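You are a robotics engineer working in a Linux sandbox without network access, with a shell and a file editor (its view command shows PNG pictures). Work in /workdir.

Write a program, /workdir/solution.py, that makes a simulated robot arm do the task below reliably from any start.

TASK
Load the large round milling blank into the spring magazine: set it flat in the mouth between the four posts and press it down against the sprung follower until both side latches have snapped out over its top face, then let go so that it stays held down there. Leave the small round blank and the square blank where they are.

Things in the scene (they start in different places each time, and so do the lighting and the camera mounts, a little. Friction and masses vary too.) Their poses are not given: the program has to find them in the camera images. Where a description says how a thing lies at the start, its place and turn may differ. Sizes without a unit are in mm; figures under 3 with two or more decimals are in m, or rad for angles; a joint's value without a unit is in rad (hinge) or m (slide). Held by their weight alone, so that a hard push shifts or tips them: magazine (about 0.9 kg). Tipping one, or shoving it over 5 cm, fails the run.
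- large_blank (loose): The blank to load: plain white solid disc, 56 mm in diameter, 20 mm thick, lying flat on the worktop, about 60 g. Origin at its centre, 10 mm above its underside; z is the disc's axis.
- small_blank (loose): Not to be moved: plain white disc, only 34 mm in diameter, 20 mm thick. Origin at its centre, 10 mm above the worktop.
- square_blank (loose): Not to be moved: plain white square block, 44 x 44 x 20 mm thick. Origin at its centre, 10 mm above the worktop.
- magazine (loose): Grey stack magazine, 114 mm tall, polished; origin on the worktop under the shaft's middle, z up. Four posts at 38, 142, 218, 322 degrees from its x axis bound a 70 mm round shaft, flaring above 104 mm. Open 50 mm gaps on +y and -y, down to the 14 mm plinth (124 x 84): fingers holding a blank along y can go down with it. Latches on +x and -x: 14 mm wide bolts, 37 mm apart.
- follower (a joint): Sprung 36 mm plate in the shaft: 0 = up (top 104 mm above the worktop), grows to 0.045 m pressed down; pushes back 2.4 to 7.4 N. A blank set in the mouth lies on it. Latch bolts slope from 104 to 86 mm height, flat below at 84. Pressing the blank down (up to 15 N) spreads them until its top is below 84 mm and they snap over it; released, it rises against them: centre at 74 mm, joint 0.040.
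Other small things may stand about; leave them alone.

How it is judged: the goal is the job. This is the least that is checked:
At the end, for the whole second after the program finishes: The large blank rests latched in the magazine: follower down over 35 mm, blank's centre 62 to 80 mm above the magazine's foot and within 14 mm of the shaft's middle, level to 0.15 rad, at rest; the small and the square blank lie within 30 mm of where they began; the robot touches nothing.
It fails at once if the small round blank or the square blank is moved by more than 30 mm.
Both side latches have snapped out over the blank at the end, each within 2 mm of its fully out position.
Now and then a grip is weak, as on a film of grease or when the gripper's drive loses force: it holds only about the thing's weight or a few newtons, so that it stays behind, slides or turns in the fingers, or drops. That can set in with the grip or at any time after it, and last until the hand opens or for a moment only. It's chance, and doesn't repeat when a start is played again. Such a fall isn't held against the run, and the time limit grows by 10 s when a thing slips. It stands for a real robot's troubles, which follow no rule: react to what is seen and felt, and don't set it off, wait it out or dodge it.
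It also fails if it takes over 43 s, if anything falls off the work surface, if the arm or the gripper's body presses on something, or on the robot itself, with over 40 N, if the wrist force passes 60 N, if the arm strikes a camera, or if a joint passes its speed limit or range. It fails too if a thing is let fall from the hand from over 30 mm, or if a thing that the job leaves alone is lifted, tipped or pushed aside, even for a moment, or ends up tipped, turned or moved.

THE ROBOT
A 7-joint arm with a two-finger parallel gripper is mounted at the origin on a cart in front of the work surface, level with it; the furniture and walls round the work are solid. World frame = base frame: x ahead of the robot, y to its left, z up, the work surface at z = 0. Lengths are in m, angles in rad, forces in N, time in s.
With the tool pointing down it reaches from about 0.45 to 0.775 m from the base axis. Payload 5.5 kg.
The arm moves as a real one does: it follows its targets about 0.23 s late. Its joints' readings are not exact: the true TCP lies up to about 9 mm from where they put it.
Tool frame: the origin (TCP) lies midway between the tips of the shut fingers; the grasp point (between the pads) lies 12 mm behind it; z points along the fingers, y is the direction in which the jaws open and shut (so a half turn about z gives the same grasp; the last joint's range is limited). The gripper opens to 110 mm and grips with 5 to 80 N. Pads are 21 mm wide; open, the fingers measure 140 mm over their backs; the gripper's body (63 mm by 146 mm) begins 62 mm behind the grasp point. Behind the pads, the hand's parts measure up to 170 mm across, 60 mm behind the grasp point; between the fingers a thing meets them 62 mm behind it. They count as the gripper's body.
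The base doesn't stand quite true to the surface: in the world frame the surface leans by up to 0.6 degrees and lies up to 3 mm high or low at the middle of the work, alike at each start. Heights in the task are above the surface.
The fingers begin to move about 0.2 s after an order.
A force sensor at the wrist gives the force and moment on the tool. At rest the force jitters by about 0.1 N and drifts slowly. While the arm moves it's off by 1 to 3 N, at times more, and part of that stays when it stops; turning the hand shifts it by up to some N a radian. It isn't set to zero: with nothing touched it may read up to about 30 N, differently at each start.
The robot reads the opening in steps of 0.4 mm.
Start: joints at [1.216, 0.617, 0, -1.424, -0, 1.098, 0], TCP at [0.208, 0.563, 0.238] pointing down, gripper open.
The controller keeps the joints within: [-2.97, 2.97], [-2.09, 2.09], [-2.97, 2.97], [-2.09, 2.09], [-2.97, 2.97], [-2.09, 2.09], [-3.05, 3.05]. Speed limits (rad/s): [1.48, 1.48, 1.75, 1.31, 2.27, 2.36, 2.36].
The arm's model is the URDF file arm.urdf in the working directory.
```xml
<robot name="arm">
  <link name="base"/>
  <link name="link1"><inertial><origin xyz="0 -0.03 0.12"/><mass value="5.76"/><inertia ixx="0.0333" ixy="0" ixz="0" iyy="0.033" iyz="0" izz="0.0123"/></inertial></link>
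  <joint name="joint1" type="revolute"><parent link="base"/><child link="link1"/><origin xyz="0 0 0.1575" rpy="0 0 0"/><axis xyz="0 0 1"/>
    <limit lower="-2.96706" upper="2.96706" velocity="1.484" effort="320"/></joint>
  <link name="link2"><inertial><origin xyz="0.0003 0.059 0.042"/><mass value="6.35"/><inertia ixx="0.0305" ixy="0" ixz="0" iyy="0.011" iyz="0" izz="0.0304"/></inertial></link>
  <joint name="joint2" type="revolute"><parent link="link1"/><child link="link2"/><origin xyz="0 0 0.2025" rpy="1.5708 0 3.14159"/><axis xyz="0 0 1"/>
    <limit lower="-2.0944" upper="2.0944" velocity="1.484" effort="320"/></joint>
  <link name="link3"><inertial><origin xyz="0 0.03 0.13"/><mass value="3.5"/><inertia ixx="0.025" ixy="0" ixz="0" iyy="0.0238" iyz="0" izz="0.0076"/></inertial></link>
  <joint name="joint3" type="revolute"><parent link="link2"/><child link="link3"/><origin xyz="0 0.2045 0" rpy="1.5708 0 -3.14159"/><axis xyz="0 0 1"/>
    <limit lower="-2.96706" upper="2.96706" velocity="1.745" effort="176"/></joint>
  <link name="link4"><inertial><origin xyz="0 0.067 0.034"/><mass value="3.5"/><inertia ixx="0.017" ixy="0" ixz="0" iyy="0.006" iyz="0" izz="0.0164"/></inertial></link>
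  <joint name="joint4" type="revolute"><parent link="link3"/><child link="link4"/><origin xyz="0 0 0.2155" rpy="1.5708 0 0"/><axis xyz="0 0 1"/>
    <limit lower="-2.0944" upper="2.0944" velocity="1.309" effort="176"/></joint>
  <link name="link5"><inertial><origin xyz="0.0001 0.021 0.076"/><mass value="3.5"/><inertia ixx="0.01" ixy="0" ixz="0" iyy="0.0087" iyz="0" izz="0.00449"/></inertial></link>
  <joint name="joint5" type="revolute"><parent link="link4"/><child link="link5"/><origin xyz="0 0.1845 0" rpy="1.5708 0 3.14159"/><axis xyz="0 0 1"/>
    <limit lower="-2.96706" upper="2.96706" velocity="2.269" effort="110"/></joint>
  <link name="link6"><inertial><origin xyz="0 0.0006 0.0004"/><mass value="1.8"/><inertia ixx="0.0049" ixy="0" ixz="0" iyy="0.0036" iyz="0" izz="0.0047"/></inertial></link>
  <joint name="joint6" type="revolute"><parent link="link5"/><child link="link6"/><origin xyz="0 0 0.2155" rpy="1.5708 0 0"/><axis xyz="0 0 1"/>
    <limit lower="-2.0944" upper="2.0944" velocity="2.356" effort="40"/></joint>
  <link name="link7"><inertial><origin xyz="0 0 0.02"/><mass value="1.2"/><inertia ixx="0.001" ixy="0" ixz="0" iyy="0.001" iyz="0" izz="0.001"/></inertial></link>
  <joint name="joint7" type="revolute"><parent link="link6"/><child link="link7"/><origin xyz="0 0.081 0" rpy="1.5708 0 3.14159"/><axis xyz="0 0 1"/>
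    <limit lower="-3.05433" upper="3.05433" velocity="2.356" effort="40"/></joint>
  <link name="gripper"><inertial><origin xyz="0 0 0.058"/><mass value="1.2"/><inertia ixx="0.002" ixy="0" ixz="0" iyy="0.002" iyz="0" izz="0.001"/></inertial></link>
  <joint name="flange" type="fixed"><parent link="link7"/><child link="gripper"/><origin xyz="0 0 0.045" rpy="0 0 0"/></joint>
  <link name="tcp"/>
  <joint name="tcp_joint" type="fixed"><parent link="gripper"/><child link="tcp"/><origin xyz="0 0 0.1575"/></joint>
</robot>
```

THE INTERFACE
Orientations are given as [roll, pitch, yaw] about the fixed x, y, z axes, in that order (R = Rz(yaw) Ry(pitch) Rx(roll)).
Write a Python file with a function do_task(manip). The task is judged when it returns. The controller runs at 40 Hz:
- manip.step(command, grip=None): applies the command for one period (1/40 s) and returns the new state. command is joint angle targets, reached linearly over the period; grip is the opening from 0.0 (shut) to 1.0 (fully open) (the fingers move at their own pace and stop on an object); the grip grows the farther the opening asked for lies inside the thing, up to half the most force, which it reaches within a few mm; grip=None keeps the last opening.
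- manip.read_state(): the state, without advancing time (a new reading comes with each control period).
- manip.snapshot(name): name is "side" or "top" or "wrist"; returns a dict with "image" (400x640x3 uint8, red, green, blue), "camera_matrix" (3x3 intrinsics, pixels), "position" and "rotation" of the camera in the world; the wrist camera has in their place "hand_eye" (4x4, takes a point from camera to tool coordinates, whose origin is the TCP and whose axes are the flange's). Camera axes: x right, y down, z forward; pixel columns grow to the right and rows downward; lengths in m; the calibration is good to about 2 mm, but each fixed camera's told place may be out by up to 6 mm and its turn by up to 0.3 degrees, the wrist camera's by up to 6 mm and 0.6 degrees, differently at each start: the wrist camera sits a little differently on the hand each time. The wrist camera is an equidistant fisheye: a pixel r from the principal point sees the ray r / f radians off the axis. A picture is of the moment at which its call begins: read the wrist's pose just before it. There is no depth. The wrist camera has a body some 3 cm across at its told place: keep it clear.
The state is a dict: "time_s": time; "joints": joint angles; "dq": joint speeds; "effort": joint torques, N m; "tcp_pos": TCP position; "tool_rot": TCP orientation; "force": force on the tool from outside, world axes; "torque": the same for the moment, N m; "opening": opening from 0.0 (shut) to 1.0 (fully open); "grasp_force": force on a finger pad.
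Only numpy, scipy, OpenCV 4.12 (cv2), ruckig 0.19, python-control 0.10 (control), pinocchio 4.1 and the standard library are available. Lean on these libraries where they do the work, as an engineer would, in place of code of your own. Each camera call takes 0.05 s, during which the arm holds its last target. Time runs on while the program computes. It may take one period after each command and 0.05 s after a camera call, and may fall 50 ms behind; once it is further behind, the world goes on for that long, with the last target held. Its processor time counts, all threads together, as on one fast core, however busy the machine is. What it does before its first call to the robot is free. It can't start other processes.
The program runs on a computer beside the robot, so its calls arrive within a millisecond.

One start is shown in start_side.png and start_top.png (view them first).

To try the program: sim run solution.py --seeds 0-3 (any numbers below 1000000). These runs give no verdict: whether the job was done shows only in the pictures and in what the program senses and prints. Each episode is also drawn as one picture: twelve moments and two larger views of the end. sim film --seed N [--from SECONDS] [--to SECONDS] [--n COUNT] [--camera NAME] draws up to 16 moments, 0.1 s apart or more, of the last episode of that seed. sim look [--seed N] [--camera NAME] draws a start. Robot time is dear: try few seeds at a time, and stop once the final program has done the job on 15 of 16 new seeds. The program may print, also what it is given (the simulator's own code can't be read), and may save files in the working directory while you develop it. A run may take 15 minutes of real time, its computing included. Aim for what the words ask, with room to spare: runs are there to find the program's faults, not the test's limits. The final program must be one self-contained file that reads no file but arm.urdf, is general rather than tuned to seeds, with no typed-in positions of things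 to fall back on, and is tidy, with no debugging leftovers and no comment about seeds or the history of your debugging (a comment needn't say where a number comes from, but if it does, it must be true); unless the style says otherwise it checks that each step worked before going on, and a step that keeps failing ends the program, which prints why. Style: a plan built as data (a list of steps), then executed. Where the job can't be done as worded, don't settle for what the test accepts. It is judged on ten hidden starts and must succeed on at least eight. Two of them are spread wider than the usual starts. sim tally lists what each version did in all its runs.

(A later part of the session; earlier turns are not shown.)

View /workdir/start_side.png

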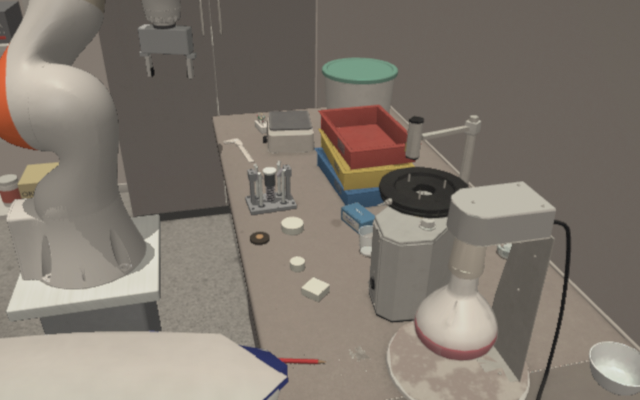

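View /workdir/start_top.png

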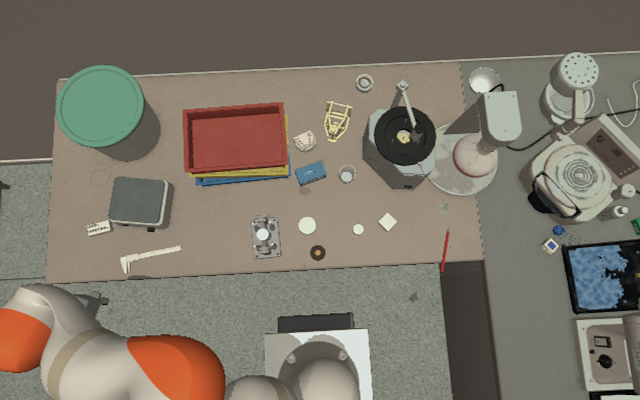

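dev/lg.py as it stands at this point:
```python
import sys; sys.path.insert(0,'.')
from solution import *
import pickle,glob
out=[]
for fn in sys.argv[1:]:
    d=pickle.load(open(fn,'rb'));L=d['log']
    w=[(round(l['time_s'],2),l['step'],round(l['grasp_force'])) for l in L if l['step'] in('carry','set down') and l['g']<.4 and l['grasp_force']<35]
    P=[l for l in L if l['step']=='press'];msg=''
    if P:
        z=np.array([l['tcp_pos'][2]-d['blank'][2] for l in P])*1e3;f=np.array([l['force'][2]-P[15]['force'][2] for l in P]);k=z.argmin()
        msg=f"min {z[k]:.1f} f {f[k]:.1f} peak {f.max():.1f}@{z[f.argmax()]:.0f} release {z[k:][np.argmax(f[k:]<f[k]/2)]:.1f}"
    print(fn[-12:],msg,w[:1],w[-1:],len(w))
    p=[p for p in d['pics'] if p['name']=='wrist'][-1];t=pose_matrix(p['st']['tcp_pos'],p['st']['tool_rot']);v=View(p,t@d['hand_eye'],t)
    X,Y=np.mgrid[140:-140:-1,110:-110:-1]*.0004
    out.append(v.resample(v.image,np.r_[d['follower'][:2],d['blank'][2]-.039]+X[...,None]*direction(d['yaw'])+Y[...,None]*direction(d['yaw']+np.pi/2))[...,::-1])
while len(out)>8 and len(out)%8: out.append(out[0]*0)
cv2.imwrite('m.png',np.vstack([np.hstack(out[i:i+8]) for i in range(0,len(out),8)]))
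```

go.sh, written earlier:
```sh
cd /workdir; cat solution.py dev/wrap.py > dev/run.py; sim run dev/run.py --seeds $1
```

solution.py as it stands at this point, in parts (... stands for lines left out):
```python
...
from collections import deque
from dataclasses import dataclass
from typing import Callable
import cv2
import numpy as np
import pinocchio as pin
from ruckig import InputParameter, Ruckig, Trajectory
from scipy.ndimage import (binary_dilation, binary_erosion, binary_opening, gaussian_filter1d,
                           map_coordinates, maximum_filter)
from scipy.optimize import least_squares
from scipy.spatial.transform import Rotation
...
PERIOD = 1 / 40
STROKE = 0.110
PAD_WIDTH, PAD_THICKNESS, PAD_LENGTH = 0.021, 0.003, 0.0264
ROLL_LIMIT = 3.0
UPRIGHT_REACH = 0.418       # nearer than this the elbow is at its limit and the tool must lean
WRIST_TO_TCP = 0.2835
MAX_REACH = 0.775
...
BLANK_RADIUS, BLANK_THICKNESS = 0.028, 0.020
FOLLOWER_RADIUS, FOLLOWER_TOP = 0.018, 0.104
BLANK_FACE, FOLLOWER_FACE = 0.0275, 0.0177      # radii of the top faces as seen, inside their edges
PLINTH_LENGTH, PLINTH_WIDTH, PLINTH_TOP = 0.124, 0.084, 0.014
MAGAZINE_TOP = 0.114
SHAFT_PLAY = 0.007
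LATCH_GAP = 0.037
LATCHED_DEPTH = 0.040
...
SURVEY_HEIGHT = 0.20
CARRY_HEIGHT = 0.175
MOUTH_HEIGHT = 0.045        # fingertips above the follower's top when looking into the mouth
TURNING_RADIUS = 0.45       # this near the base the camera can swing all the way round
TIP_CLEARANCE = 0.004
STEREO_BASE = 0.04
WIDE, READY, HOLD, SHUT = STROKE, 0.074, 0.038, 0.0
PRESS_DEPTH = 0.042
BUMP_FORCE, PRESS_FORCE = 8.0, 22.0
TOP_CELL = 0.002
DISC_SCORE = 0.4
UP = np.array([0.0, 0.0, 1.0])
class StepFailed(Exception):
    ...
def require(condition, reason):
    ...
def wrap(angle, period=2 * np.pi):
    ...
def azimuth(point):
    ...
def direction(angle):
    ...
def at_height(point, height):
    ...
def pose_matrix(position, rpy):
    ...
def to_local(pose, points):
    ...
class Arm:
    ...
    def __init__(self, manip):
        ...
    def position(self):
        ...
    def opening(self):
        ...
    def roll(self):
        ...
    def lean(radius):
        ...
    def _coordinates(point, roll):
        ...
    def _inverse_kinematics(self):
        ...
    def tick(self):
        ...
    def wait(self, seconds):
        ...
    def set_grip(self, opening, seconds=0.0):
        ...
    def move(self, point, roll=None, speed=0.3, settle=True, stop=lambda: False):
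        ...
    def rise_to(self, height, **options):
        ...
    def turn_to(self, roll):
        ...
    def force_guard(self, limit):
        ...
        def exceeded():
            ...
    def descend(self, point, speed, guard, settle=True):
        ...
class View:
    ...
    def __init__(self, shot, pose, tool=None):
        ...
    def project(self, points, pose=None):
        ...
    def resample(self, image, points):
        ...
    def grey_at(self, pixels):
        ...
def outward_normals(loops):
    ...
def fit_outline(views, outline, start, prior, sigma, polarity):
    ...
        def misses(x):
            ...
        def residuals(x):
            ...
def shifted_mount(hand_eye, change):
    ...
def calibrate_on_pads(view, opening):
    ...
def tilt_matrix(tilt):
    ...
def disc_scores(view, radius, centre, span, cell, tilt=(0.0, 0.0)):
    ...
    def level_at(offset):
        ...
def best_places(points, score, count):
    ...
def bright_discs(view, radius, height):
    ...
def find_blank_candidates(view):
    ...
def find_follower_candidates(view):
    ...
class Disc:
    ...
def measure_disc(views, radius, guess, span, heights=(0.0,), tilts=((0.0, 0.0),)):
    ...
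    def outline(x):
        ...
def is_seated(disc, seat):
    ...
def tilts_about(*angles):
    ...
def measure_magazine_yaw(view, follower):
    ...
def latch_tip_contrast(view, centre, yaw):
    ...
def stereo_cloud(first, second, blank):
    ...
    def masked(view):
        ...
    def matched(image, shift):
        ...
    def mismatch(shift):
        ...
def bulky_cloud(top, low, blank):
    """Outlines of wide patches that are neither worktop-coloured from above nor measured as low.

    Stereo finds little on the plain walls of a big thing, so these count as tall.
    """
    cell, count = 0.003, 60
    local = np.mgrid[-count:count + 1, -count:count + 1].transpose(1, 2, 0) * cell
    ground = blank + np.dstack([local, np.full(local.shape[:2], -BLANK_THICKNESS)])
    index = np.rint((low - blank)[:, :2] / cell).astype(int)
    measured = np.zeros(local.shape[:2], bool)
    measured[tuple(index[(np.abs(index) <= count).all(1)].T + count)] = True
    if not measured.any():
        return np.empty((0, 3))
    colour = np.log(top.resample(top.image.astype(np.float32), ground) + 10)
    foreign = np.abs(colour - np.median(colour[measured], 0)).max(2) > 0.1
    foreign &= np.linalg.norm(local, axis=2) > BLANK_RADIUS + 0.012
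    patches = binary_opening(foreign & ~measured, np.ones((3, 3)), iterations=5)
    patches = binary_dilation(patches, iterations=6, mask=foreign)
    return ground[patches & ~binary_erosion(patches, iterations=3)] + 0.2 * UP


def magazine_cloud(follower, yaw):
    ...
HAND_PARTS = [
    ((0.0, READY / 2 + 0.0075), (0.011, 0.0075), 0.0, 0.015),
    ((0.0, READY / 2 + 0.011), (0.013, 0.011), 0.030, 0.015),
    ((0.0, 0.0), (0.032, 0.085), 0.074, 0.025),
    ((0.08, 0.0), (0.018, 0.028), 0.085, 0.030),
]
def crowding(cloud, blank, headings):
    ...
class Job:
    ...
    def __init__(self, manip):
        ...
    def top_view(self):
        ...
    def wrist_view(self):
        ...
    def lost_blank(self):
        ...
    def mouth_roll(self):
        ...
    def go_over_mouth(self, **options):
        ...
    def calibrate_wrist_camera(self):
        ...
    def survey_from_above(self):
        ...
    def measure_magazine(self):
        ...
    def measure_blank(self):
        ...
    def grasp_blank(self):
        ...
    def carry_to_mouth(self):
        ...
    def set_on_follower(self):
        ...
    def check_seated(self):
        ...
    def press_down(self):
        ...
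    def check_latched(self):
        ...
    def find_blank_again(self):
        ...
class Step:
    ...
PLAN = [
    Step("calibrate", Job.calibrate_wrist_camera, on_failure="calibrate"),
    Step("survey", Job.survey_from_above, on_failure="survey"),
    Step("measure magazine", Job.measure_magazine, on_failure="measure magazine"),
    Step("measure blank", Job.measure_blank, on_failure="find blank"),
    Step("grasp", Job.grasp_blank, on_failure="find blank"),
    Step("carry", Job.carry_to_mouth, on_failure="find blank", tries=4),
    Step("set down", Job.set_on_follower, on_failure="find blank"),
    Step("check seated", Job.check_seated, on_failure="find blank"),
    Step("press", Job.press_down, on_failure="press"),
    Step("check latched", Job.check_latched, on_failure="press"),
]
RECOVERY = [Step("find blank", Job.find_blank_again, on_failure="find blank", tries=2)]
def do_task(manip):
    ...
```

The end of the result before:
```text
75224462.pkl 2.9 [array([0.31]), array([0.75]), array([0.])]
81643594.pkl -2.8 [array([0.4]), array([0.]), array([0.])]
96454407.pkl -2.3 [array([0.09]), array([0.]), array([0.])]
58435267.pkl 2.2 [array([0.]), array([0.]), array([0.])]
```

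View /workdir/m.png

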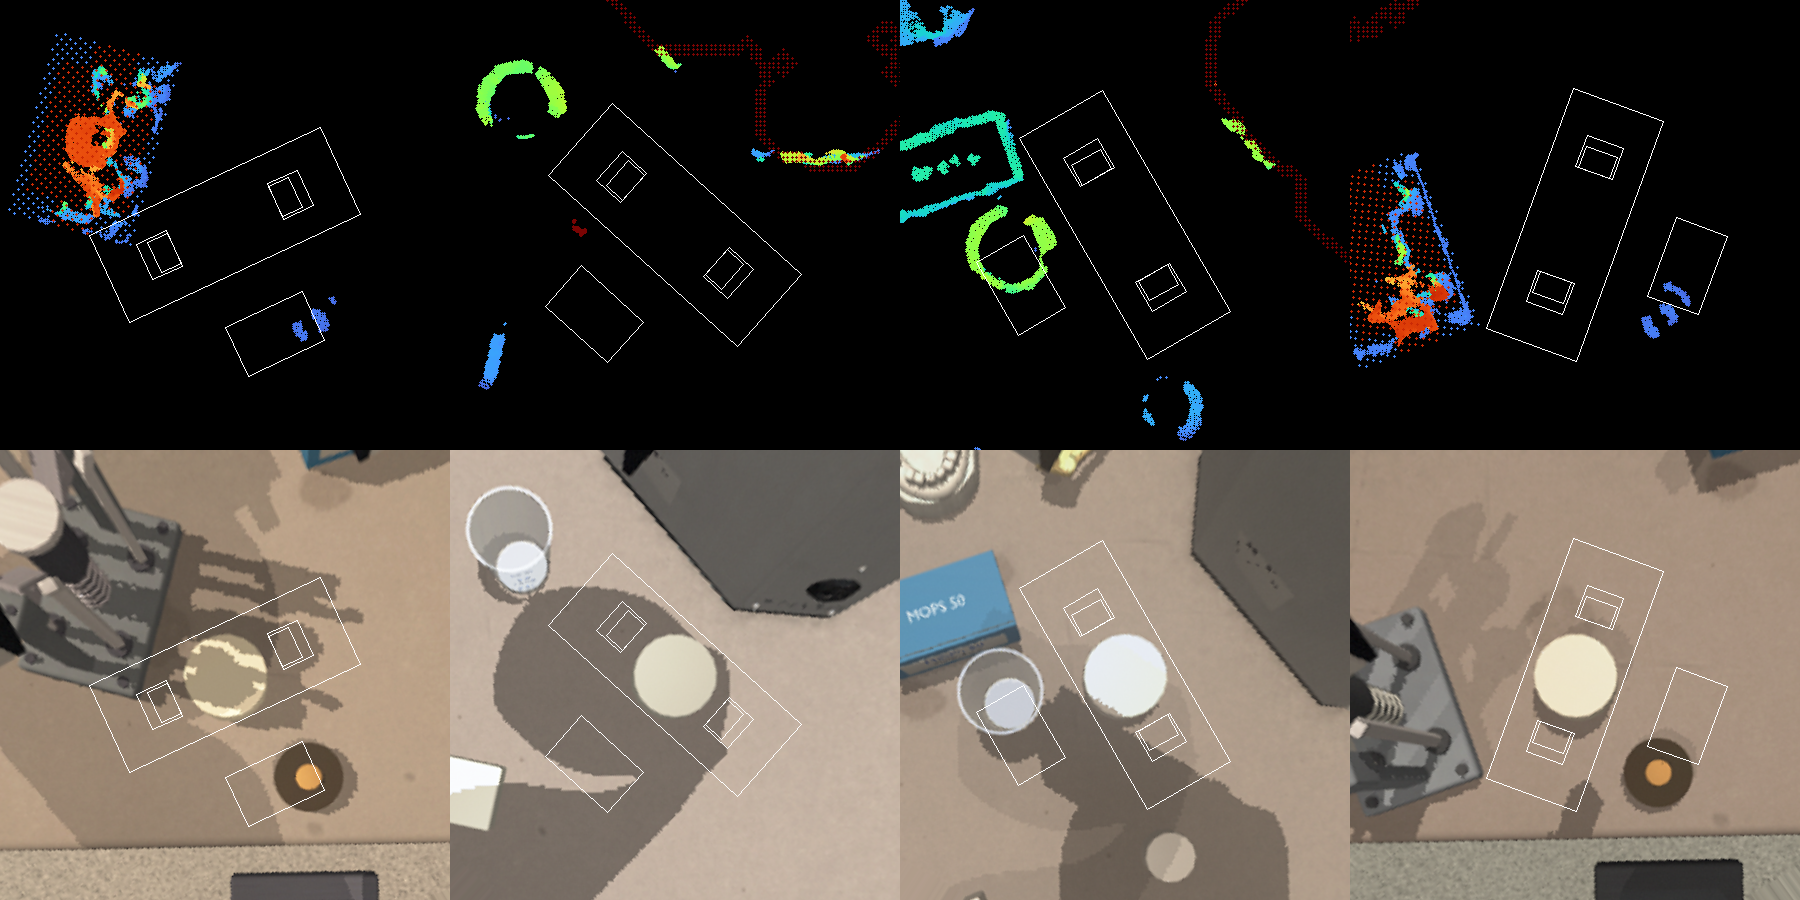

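```bash
cd /workdir; python3 - <<'E'
s=open('solution.py').read()
a='''    patches = binary_opening(foreign & ~measured, np.ones((3, 3)), iterations=5)
    patches = binary_dilation(patches, iterations=6, mask=foreign)
'''
assert a in s
s=s.replace(a,'''    cores = binary_opening(foreign & ~measured, np.ones((3, 3)), iterations=5).astype(np.uint8)
    for contour in cv2.findContours(cores, cv2.RETR_EXTERNAL, cv2.CHAIN_APPROX_SIMPLE)[0]:
        cv2.fillConvexPoly(cores, cv2.convexHull(contour), 1)
    patches = binary_dilation(foreign & (cores > 0), iterations=6, mask=foreign)
''')
open('solution.py','w').write(s)
E
mkdir dev/old; mv dev/rec/* dev/old; bash dev/go.sh 38,57,43,25,30,52; python3 dev/lg.py dev/rec/*; cp m.png m2.png;  python3 dev/cl.py dev/rec/* dev/old/*81643594* dev/old/*96454407*
```

View /workdir/m.png

View /workdir/m2.png

```text
seed 38: ran (25.64 s, 0.59 s of it while the program computed)
  peaks (forces smoothed over 0.04 s; joint_speed as a share of its limit): {'wrist_N': 3.08, 'joint_speed': 0.8}
  printed:
    [0.0] calibrate 
          calibrate_on_pads (array([-2.7,  1.3,  2.9]), np.float64(1.0))
    [0.1] survey 
    [0.2] measure magazine 
          measure_disc [462.5 147.6 107. ] tilt 0.0 sup 0.83
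          measure_disc [462.7 147.8 107.7] tilt 0.0 sup 0.82
    [3.4] measure blank 
          measure_disc [ 519.7 -255.1   24.3] tilt 0.0 sup 0.91
    [7.7] grasp roll 2.8
          measure_disc [ 520.1 -254.3   25. ] tilt 0.0 sup 0.82
    [11.3] carry 
    [14.9] set down 
          measure_disc [462.6 147.5 169. ] tilt 0.0 sup 0.86
    [16.6] check seated 
          measure_disc None tilt None sup None
    check seated failed: the blank is not lying flat on the follower
    [17.6] find blank 
          measure_disc None tilt None sup 0.38
          measure_disc [461.5 147.7 124.8] tilt 0.06 sup 0.82
    [20.1] check seated 
          measure_disc None tilt None sup None
    check seated failed: the blank is not lying flat on the follower
    [21.0] find blank 
          measure_disc None tilt None sup 0.38
          measure_disc [461.5 147.6 125. ] tilt 0.06 sup 0.81
    [23.5] check seated 
          measure_disc None tilt None sup None
    check seated failed: the blank is not lying flat on the follower
    Giving up: check seated failed 3 times.
    dev/rec/1799220889003634175.pkl
seed 57: stopped at 13.83 s: the arm or the gripper's body pressed on something with over 40 N (gripper body/arm wrist3 on pin_drill_c7) (13.83 s, 0.52 s of it while the program computed)
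  peaks (forces smoothed over 0.04 s; joint_speed as a share of its limit): {'wrist_N': 44.23, 'joint_speed': 0.74}
  printed:
    [0.0] calibrate 
          calibrate_on_pads (array([3.2, 0.2, 5.1]), np.float64(0.98))
    [0.1] survey 
    [0.3] measure magazine 
          measure_disc [437.5 259.5 108.3] tilt 0.0 sup 0.81
          measure_disc [438.  259.8 109.6] tilt 0.0 sup 0.82
    [3.6] measure blank 
          measure_disc [ 511.8 -325.2   25.4] tilt 0.0 sup 1.0
    [7.7] grasp roll 2.6
          measure_disc [ 512.2 -324.2   25.6] tilt 0.0 sup 1.0
    [12.0] carry 
    dev/rec/1799220867424603279.pkl
seed 43: ran (25.37 s, 0.42 s of it while the program computed)
  peaks (forces smoothed over 0.04 s; joint_speed as a share of its limit): {'wrist_N': 14.85, 'joint_speed': 0.8}
  printed:
    [0.0] calibrate 
          calibrate_on_pads (array([ 3.9, -0.1,  2. ]), np.float64(0.98))
    [0.1] survey 
    [0.3] measure magazine 
          measure_disc [418.4 242.1 109.9] tilt 0.0 sup 0.86
          measure_disc [418.2 241.9 109.5] tilt 0.0 sup 0.82
    [3.3] measure blank 
          measure_disc [ 583.1 -139.4   24.5] tilt 0.0 sup 0.97
    [7.4] grasp roll 2.1
          measure_disc [ 584.  -138.7   24.9] tilt 0.0 sup 1.0
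    [12.1] carry 
    [15.5] set down 
          measure_disc [418.2 241.6 170.7] tilt 0.0 sup 0.71
    [17.2] check seated 
          measure_disc [418.4 241.8 128.7] tilt 0.0 sup 0.94
    [18.2] press 
    [24.0] check latched 
          measure_disc [419.1 241.9  88.9] tilt 0.0 sup 0.83
          latch_tip_contrast [0.42 0.6 ]
    The blank is latched in the magazine.
    dev/rec/1799220887991168223.pkl
seed 25: ran (25.32 s, 0.39 s of it while the program computed)
  peaks (forces smoothed over 0.04 s; joint_speed as a share of its limit): {'wrist_N': 13.05, 'joint_speed': 0.8}
  printed:
    [0.0] calibrate 
          calibrate_on_pads (array([-2.8, -3.3,  1.8]), np.float64(1.0))
    [0.1] survey 
    [0.3] measure magazine 
          measure_disc [513.9 201.2 110.2] tilt 0.0 sup 0.76
          measure_disc [513.4 201.1 109. ] tilt 0.0 sup 0.8
    [3.6] measure blank 
          measure_disc [ 490.7 -116.1   25.3] tilt 0.0 sup 1.0
    [7.7] grasp roll 2.2
          measure_disc [ 492.  -114.9   24.7] tilt 0.0 sup 0.99
    [12.3] carry 
    [15.4] set down 
          measure_disc [513.4 200.7 170.5] tilt 0.0 sup 0.94
    [17.1] check seated 
          measure_disc [513.6 200.9 128.9] tilt 0.0 sup 1.0
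    [18.1] press 
    [24.0] check latched 
          measure_disc [513.9 201.   88.9] tilt 0.0 sup 0.82
          latch_tip_contrast [0.31 0.35]
    The blank is latched in the magazine.
    dev/rec/1799220889348005511.pkl
seed 30: stopped at 3.56 s: the arm or the gripper's body pressed on something with over 40 N (gripper body/arm wrist3 on pin_drill_c4) (3.56 s, 0.21 s of it while the program computed)
  peaks (forces smoothed over 0.04 s; joint_speed as a share of its limit): {'wrist_N': 38.7, 'joint_speed': 0.61}
  printed:
    [0.0] calibrate 
          calibrate_on_pads (array([-3.8,  0.6, -1.1]), np.float64(1.0))
    [0.1] survey 
    [0.3] measure magazine 
          measure_disc None tilt None sup 0.46
    measure magazine failed: no follower where the top camera suggested one
    [2.3] measure magazine 
    dev/rec/1799220881410293967.pkl
seed 52: ran (25.17 s, 0.38 s of it while the program computed)
  peaks (forces smoothed over 0.04 s; joint_speed as a share of its limit): {'wrist_N': 14.06, 'joint_speed': 0.72}
  printed:
    [0.0] calibrate 
          calibrate_on_pads (array([-4.4, -0.5, -3.2]), np.float64(1.0))
    [0.1] survey 
    [0.3] measure magazine 
          measure_disc [431.7 297.9 110.5] tilt 0.0 sup 0.94
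          measure_disc [431.7 298.  110.3] tilt 0.0 sup 0.92
    [3.6] measure blank 
          measure_disc [ 454.7 -175.2   25.8] tilt 0.0 sup 0.99
    [7.5] grasp roll 2.6
          measure_disc [ 454.8 -174.1   25.7] tilt 0.0 sup 1.0
    [11.8] carry 
    [15.3] set down 
          measure_disc [431.6 297.6 170.9] tilt 0.0 sup 0.92
    [17.0] check seated 
          measure_disc [432.  297.8 129.7] tilt 0.0 sup 1.0
    [18.0] press 
    [23.8] check latched 
          measure_disc [432.1 298.   89.6] tilt 0.0 sup 0.85
          latch_tip_contrast [0.38 0.26]
    The blank is latched in the magazine.
    dev/rec/1799220934922175072.pkl
seed 25 drawn, picture: /workdir/pics/film_13_25.png
seed 30 drawn, picture: /workdir/pics/film_13_30.png
seed 38 drawn, picture: /workdir/pics/film_13_38.png
seed 43 drawn, picture: /workdir/pics/film_13_43.png
seed 52 drawn, picture: /workdir/pics/film_13_52.png
seed 57 drawn, picture: /workdir/pics/film_13_57.png
6 run
24603279.pkl  [] [] 0
10293967.pkl  [] [] 0
24603279.pkl 2.6 [array([0.]), array([0.]), array([0.])]
Traceback (most recent call last):
  File "/workdir/dev/lg.py", line 15, in <module>
    out.append(v.resample(v.image,np.r_[d['follower'][:2],d['blank'][2]-.039]+X[...,None]*direction(d['yaw'])+Y[...,None]*direction(d['yaw']+np.pi/2))[...,::-1])
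                                        ~~~~~~~~~~~~~^^^^
TypeError: 'NoneType' object is not subscriptable
Traceback (most recent call last):
  File "/workdir/dev/cl.py", line 10, in <module>
    g=[p for p in d['pics'] if p['step']=='grasp'][0]
      ~~~~~~~~~~~~~~~~~~~~~~~~~~~~~~~~~~~~~~~~~~~~^^^
IndexError: list index out of range
```

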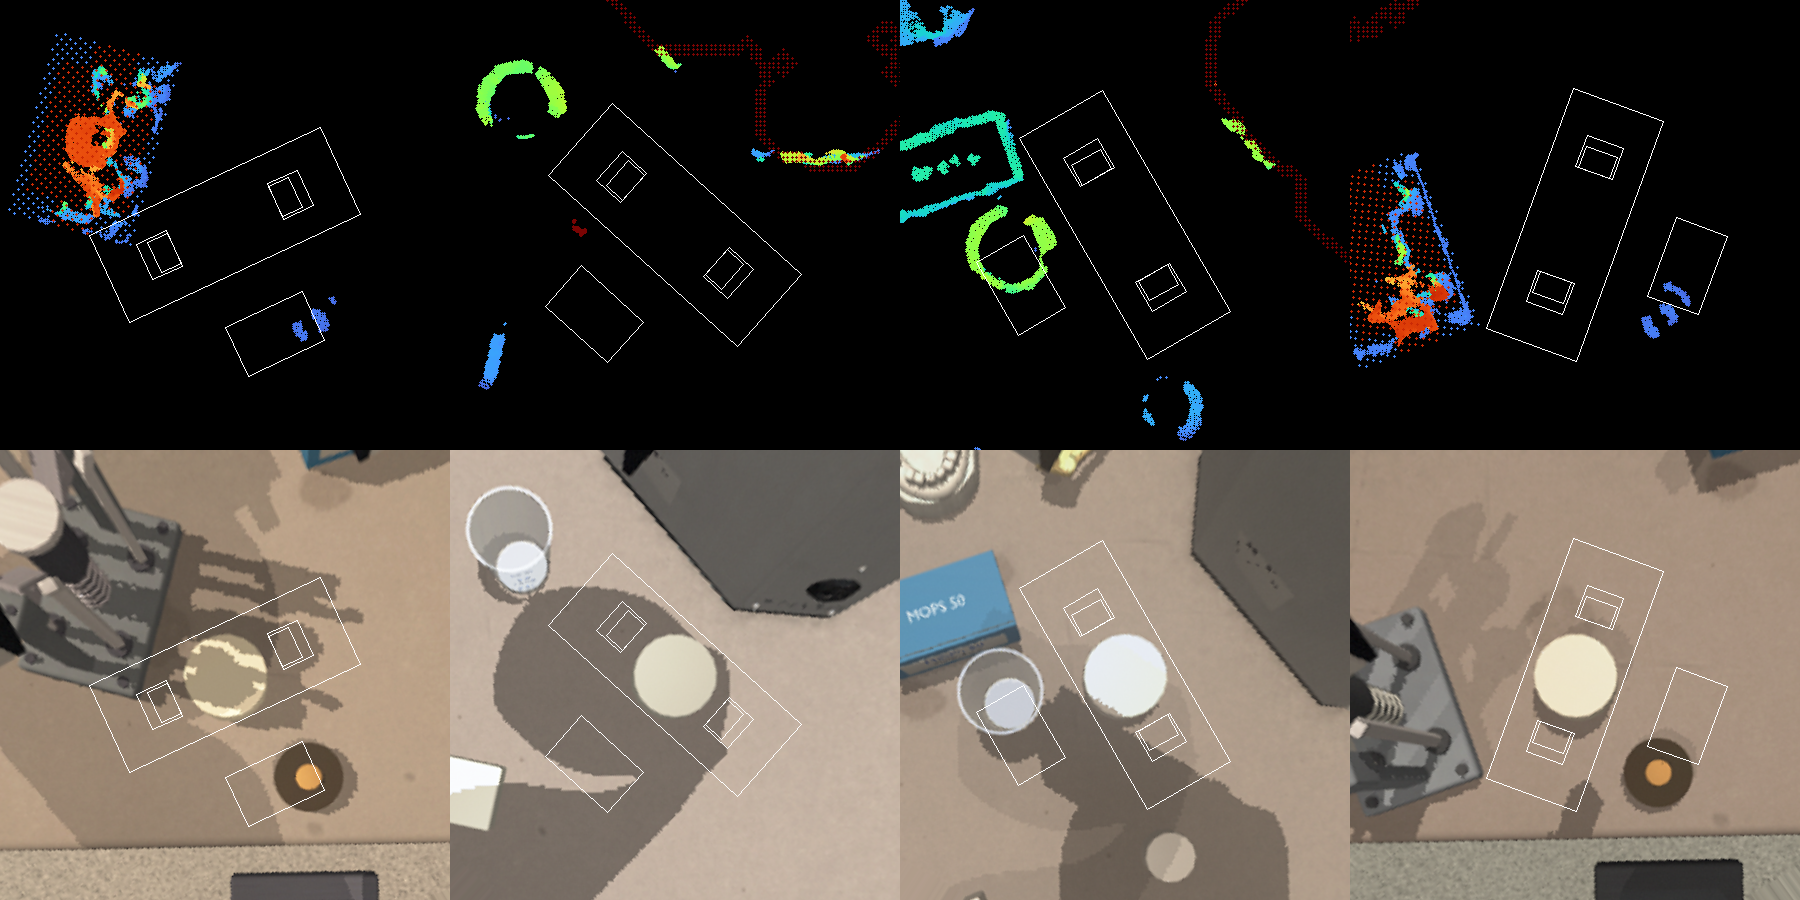

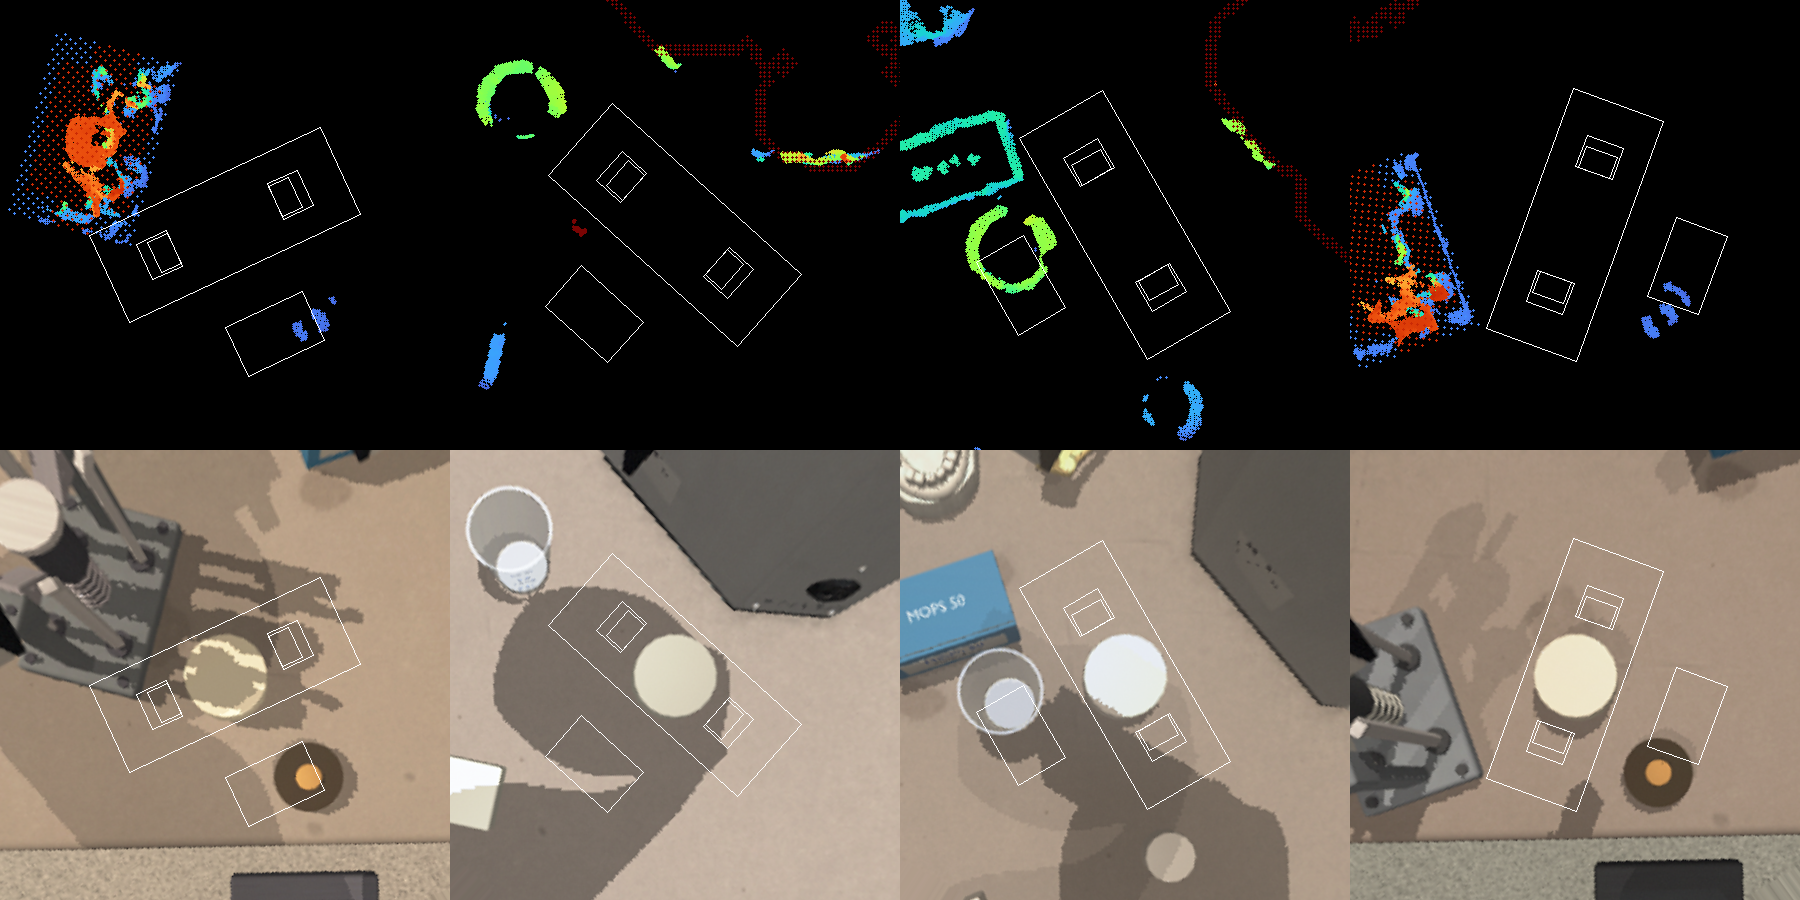

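```bash
cd /workdir; sim film --seed 57 --from 12 --to 13.8 --n 9; python3 - <<'E'
import pickle,cv2,numpy as np,glob
im=[]
for k,idx in (('89003634175',(2,3,6,7,8,10)),('81410293967',(2,)),('67424603279',(4,5))):
    d=pickle.load(open(glob.glob(f'dev/rec/*{k}.pkl')[0],'rb'))
    for i in idx:
        p=d['pics'][i]; m=p['image'][...,::-1].copy()
        if k!='67424603279': m=cv2.resize(m[130:330,160:480],None,fx=2,fy=2,interpolation=cv2.INTER_CUBIC)
        cv2.putText(m,p['step'],(5,390),0,.6,(0,255,0),2); im.append(m)
cv2.imwrite('m.png',np.vstack([np.hstack(im[i:i+3]) for i in (0,3,6)]))
for l in d['log'][-24::2]: print(l['time_s'],l['tcp_pos'].round(3),l['joints'][6].round(2),l['force'].round(0))
E
ls -t pics | head -1
```

View /workdir/m.png

View /workdir/pics/film_13_57.png

```text
picture: /workdir/pics/part_0_57.png
13.2417 [ 0.512 -0.324  0.171] 2.6 [ -2. -19.   0.]
13.2917 [ 0.512 -0.324  0.172] 2.6 [ -2. -19.  -0.]
13.3417 [ 0.512 -0.322  0.173] 2.59 [ -2. -19.  -0.]
13.3917 [ 0.513 -0.319  0.173] 2.58 [ -2. -21.  -0.]
13.4417 [ 0.514 -0.315  0.173] 2.56 [ -3. -22.  -0.]
13.4917 [ 0.515 -0.308  0.173] 2.54 [ -3. -22.   1.]
13.5417 [ 0.518 -0.3    0.173] 2.51 [ -3. -22.  -0.]
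13.5917 [ 0.522 -0.29   0.172] 2.47 [ -3. -21.   1.]
13.6417 [ 0.526 -0.278  0.172] 2.43 [ -3. -19.   0.]
13.6917 [ 0.531 -0.264  0.172] 2.39 [ -1. -21.  -1.]
13.7417 [ 0.535 -0.25   0.171] 2.34 [  0. -21.  -2.]
13.7917 [ 0.539 -0.235  0.171] 2.3 [  0. -20.  -1.]
part_0_57.png
```

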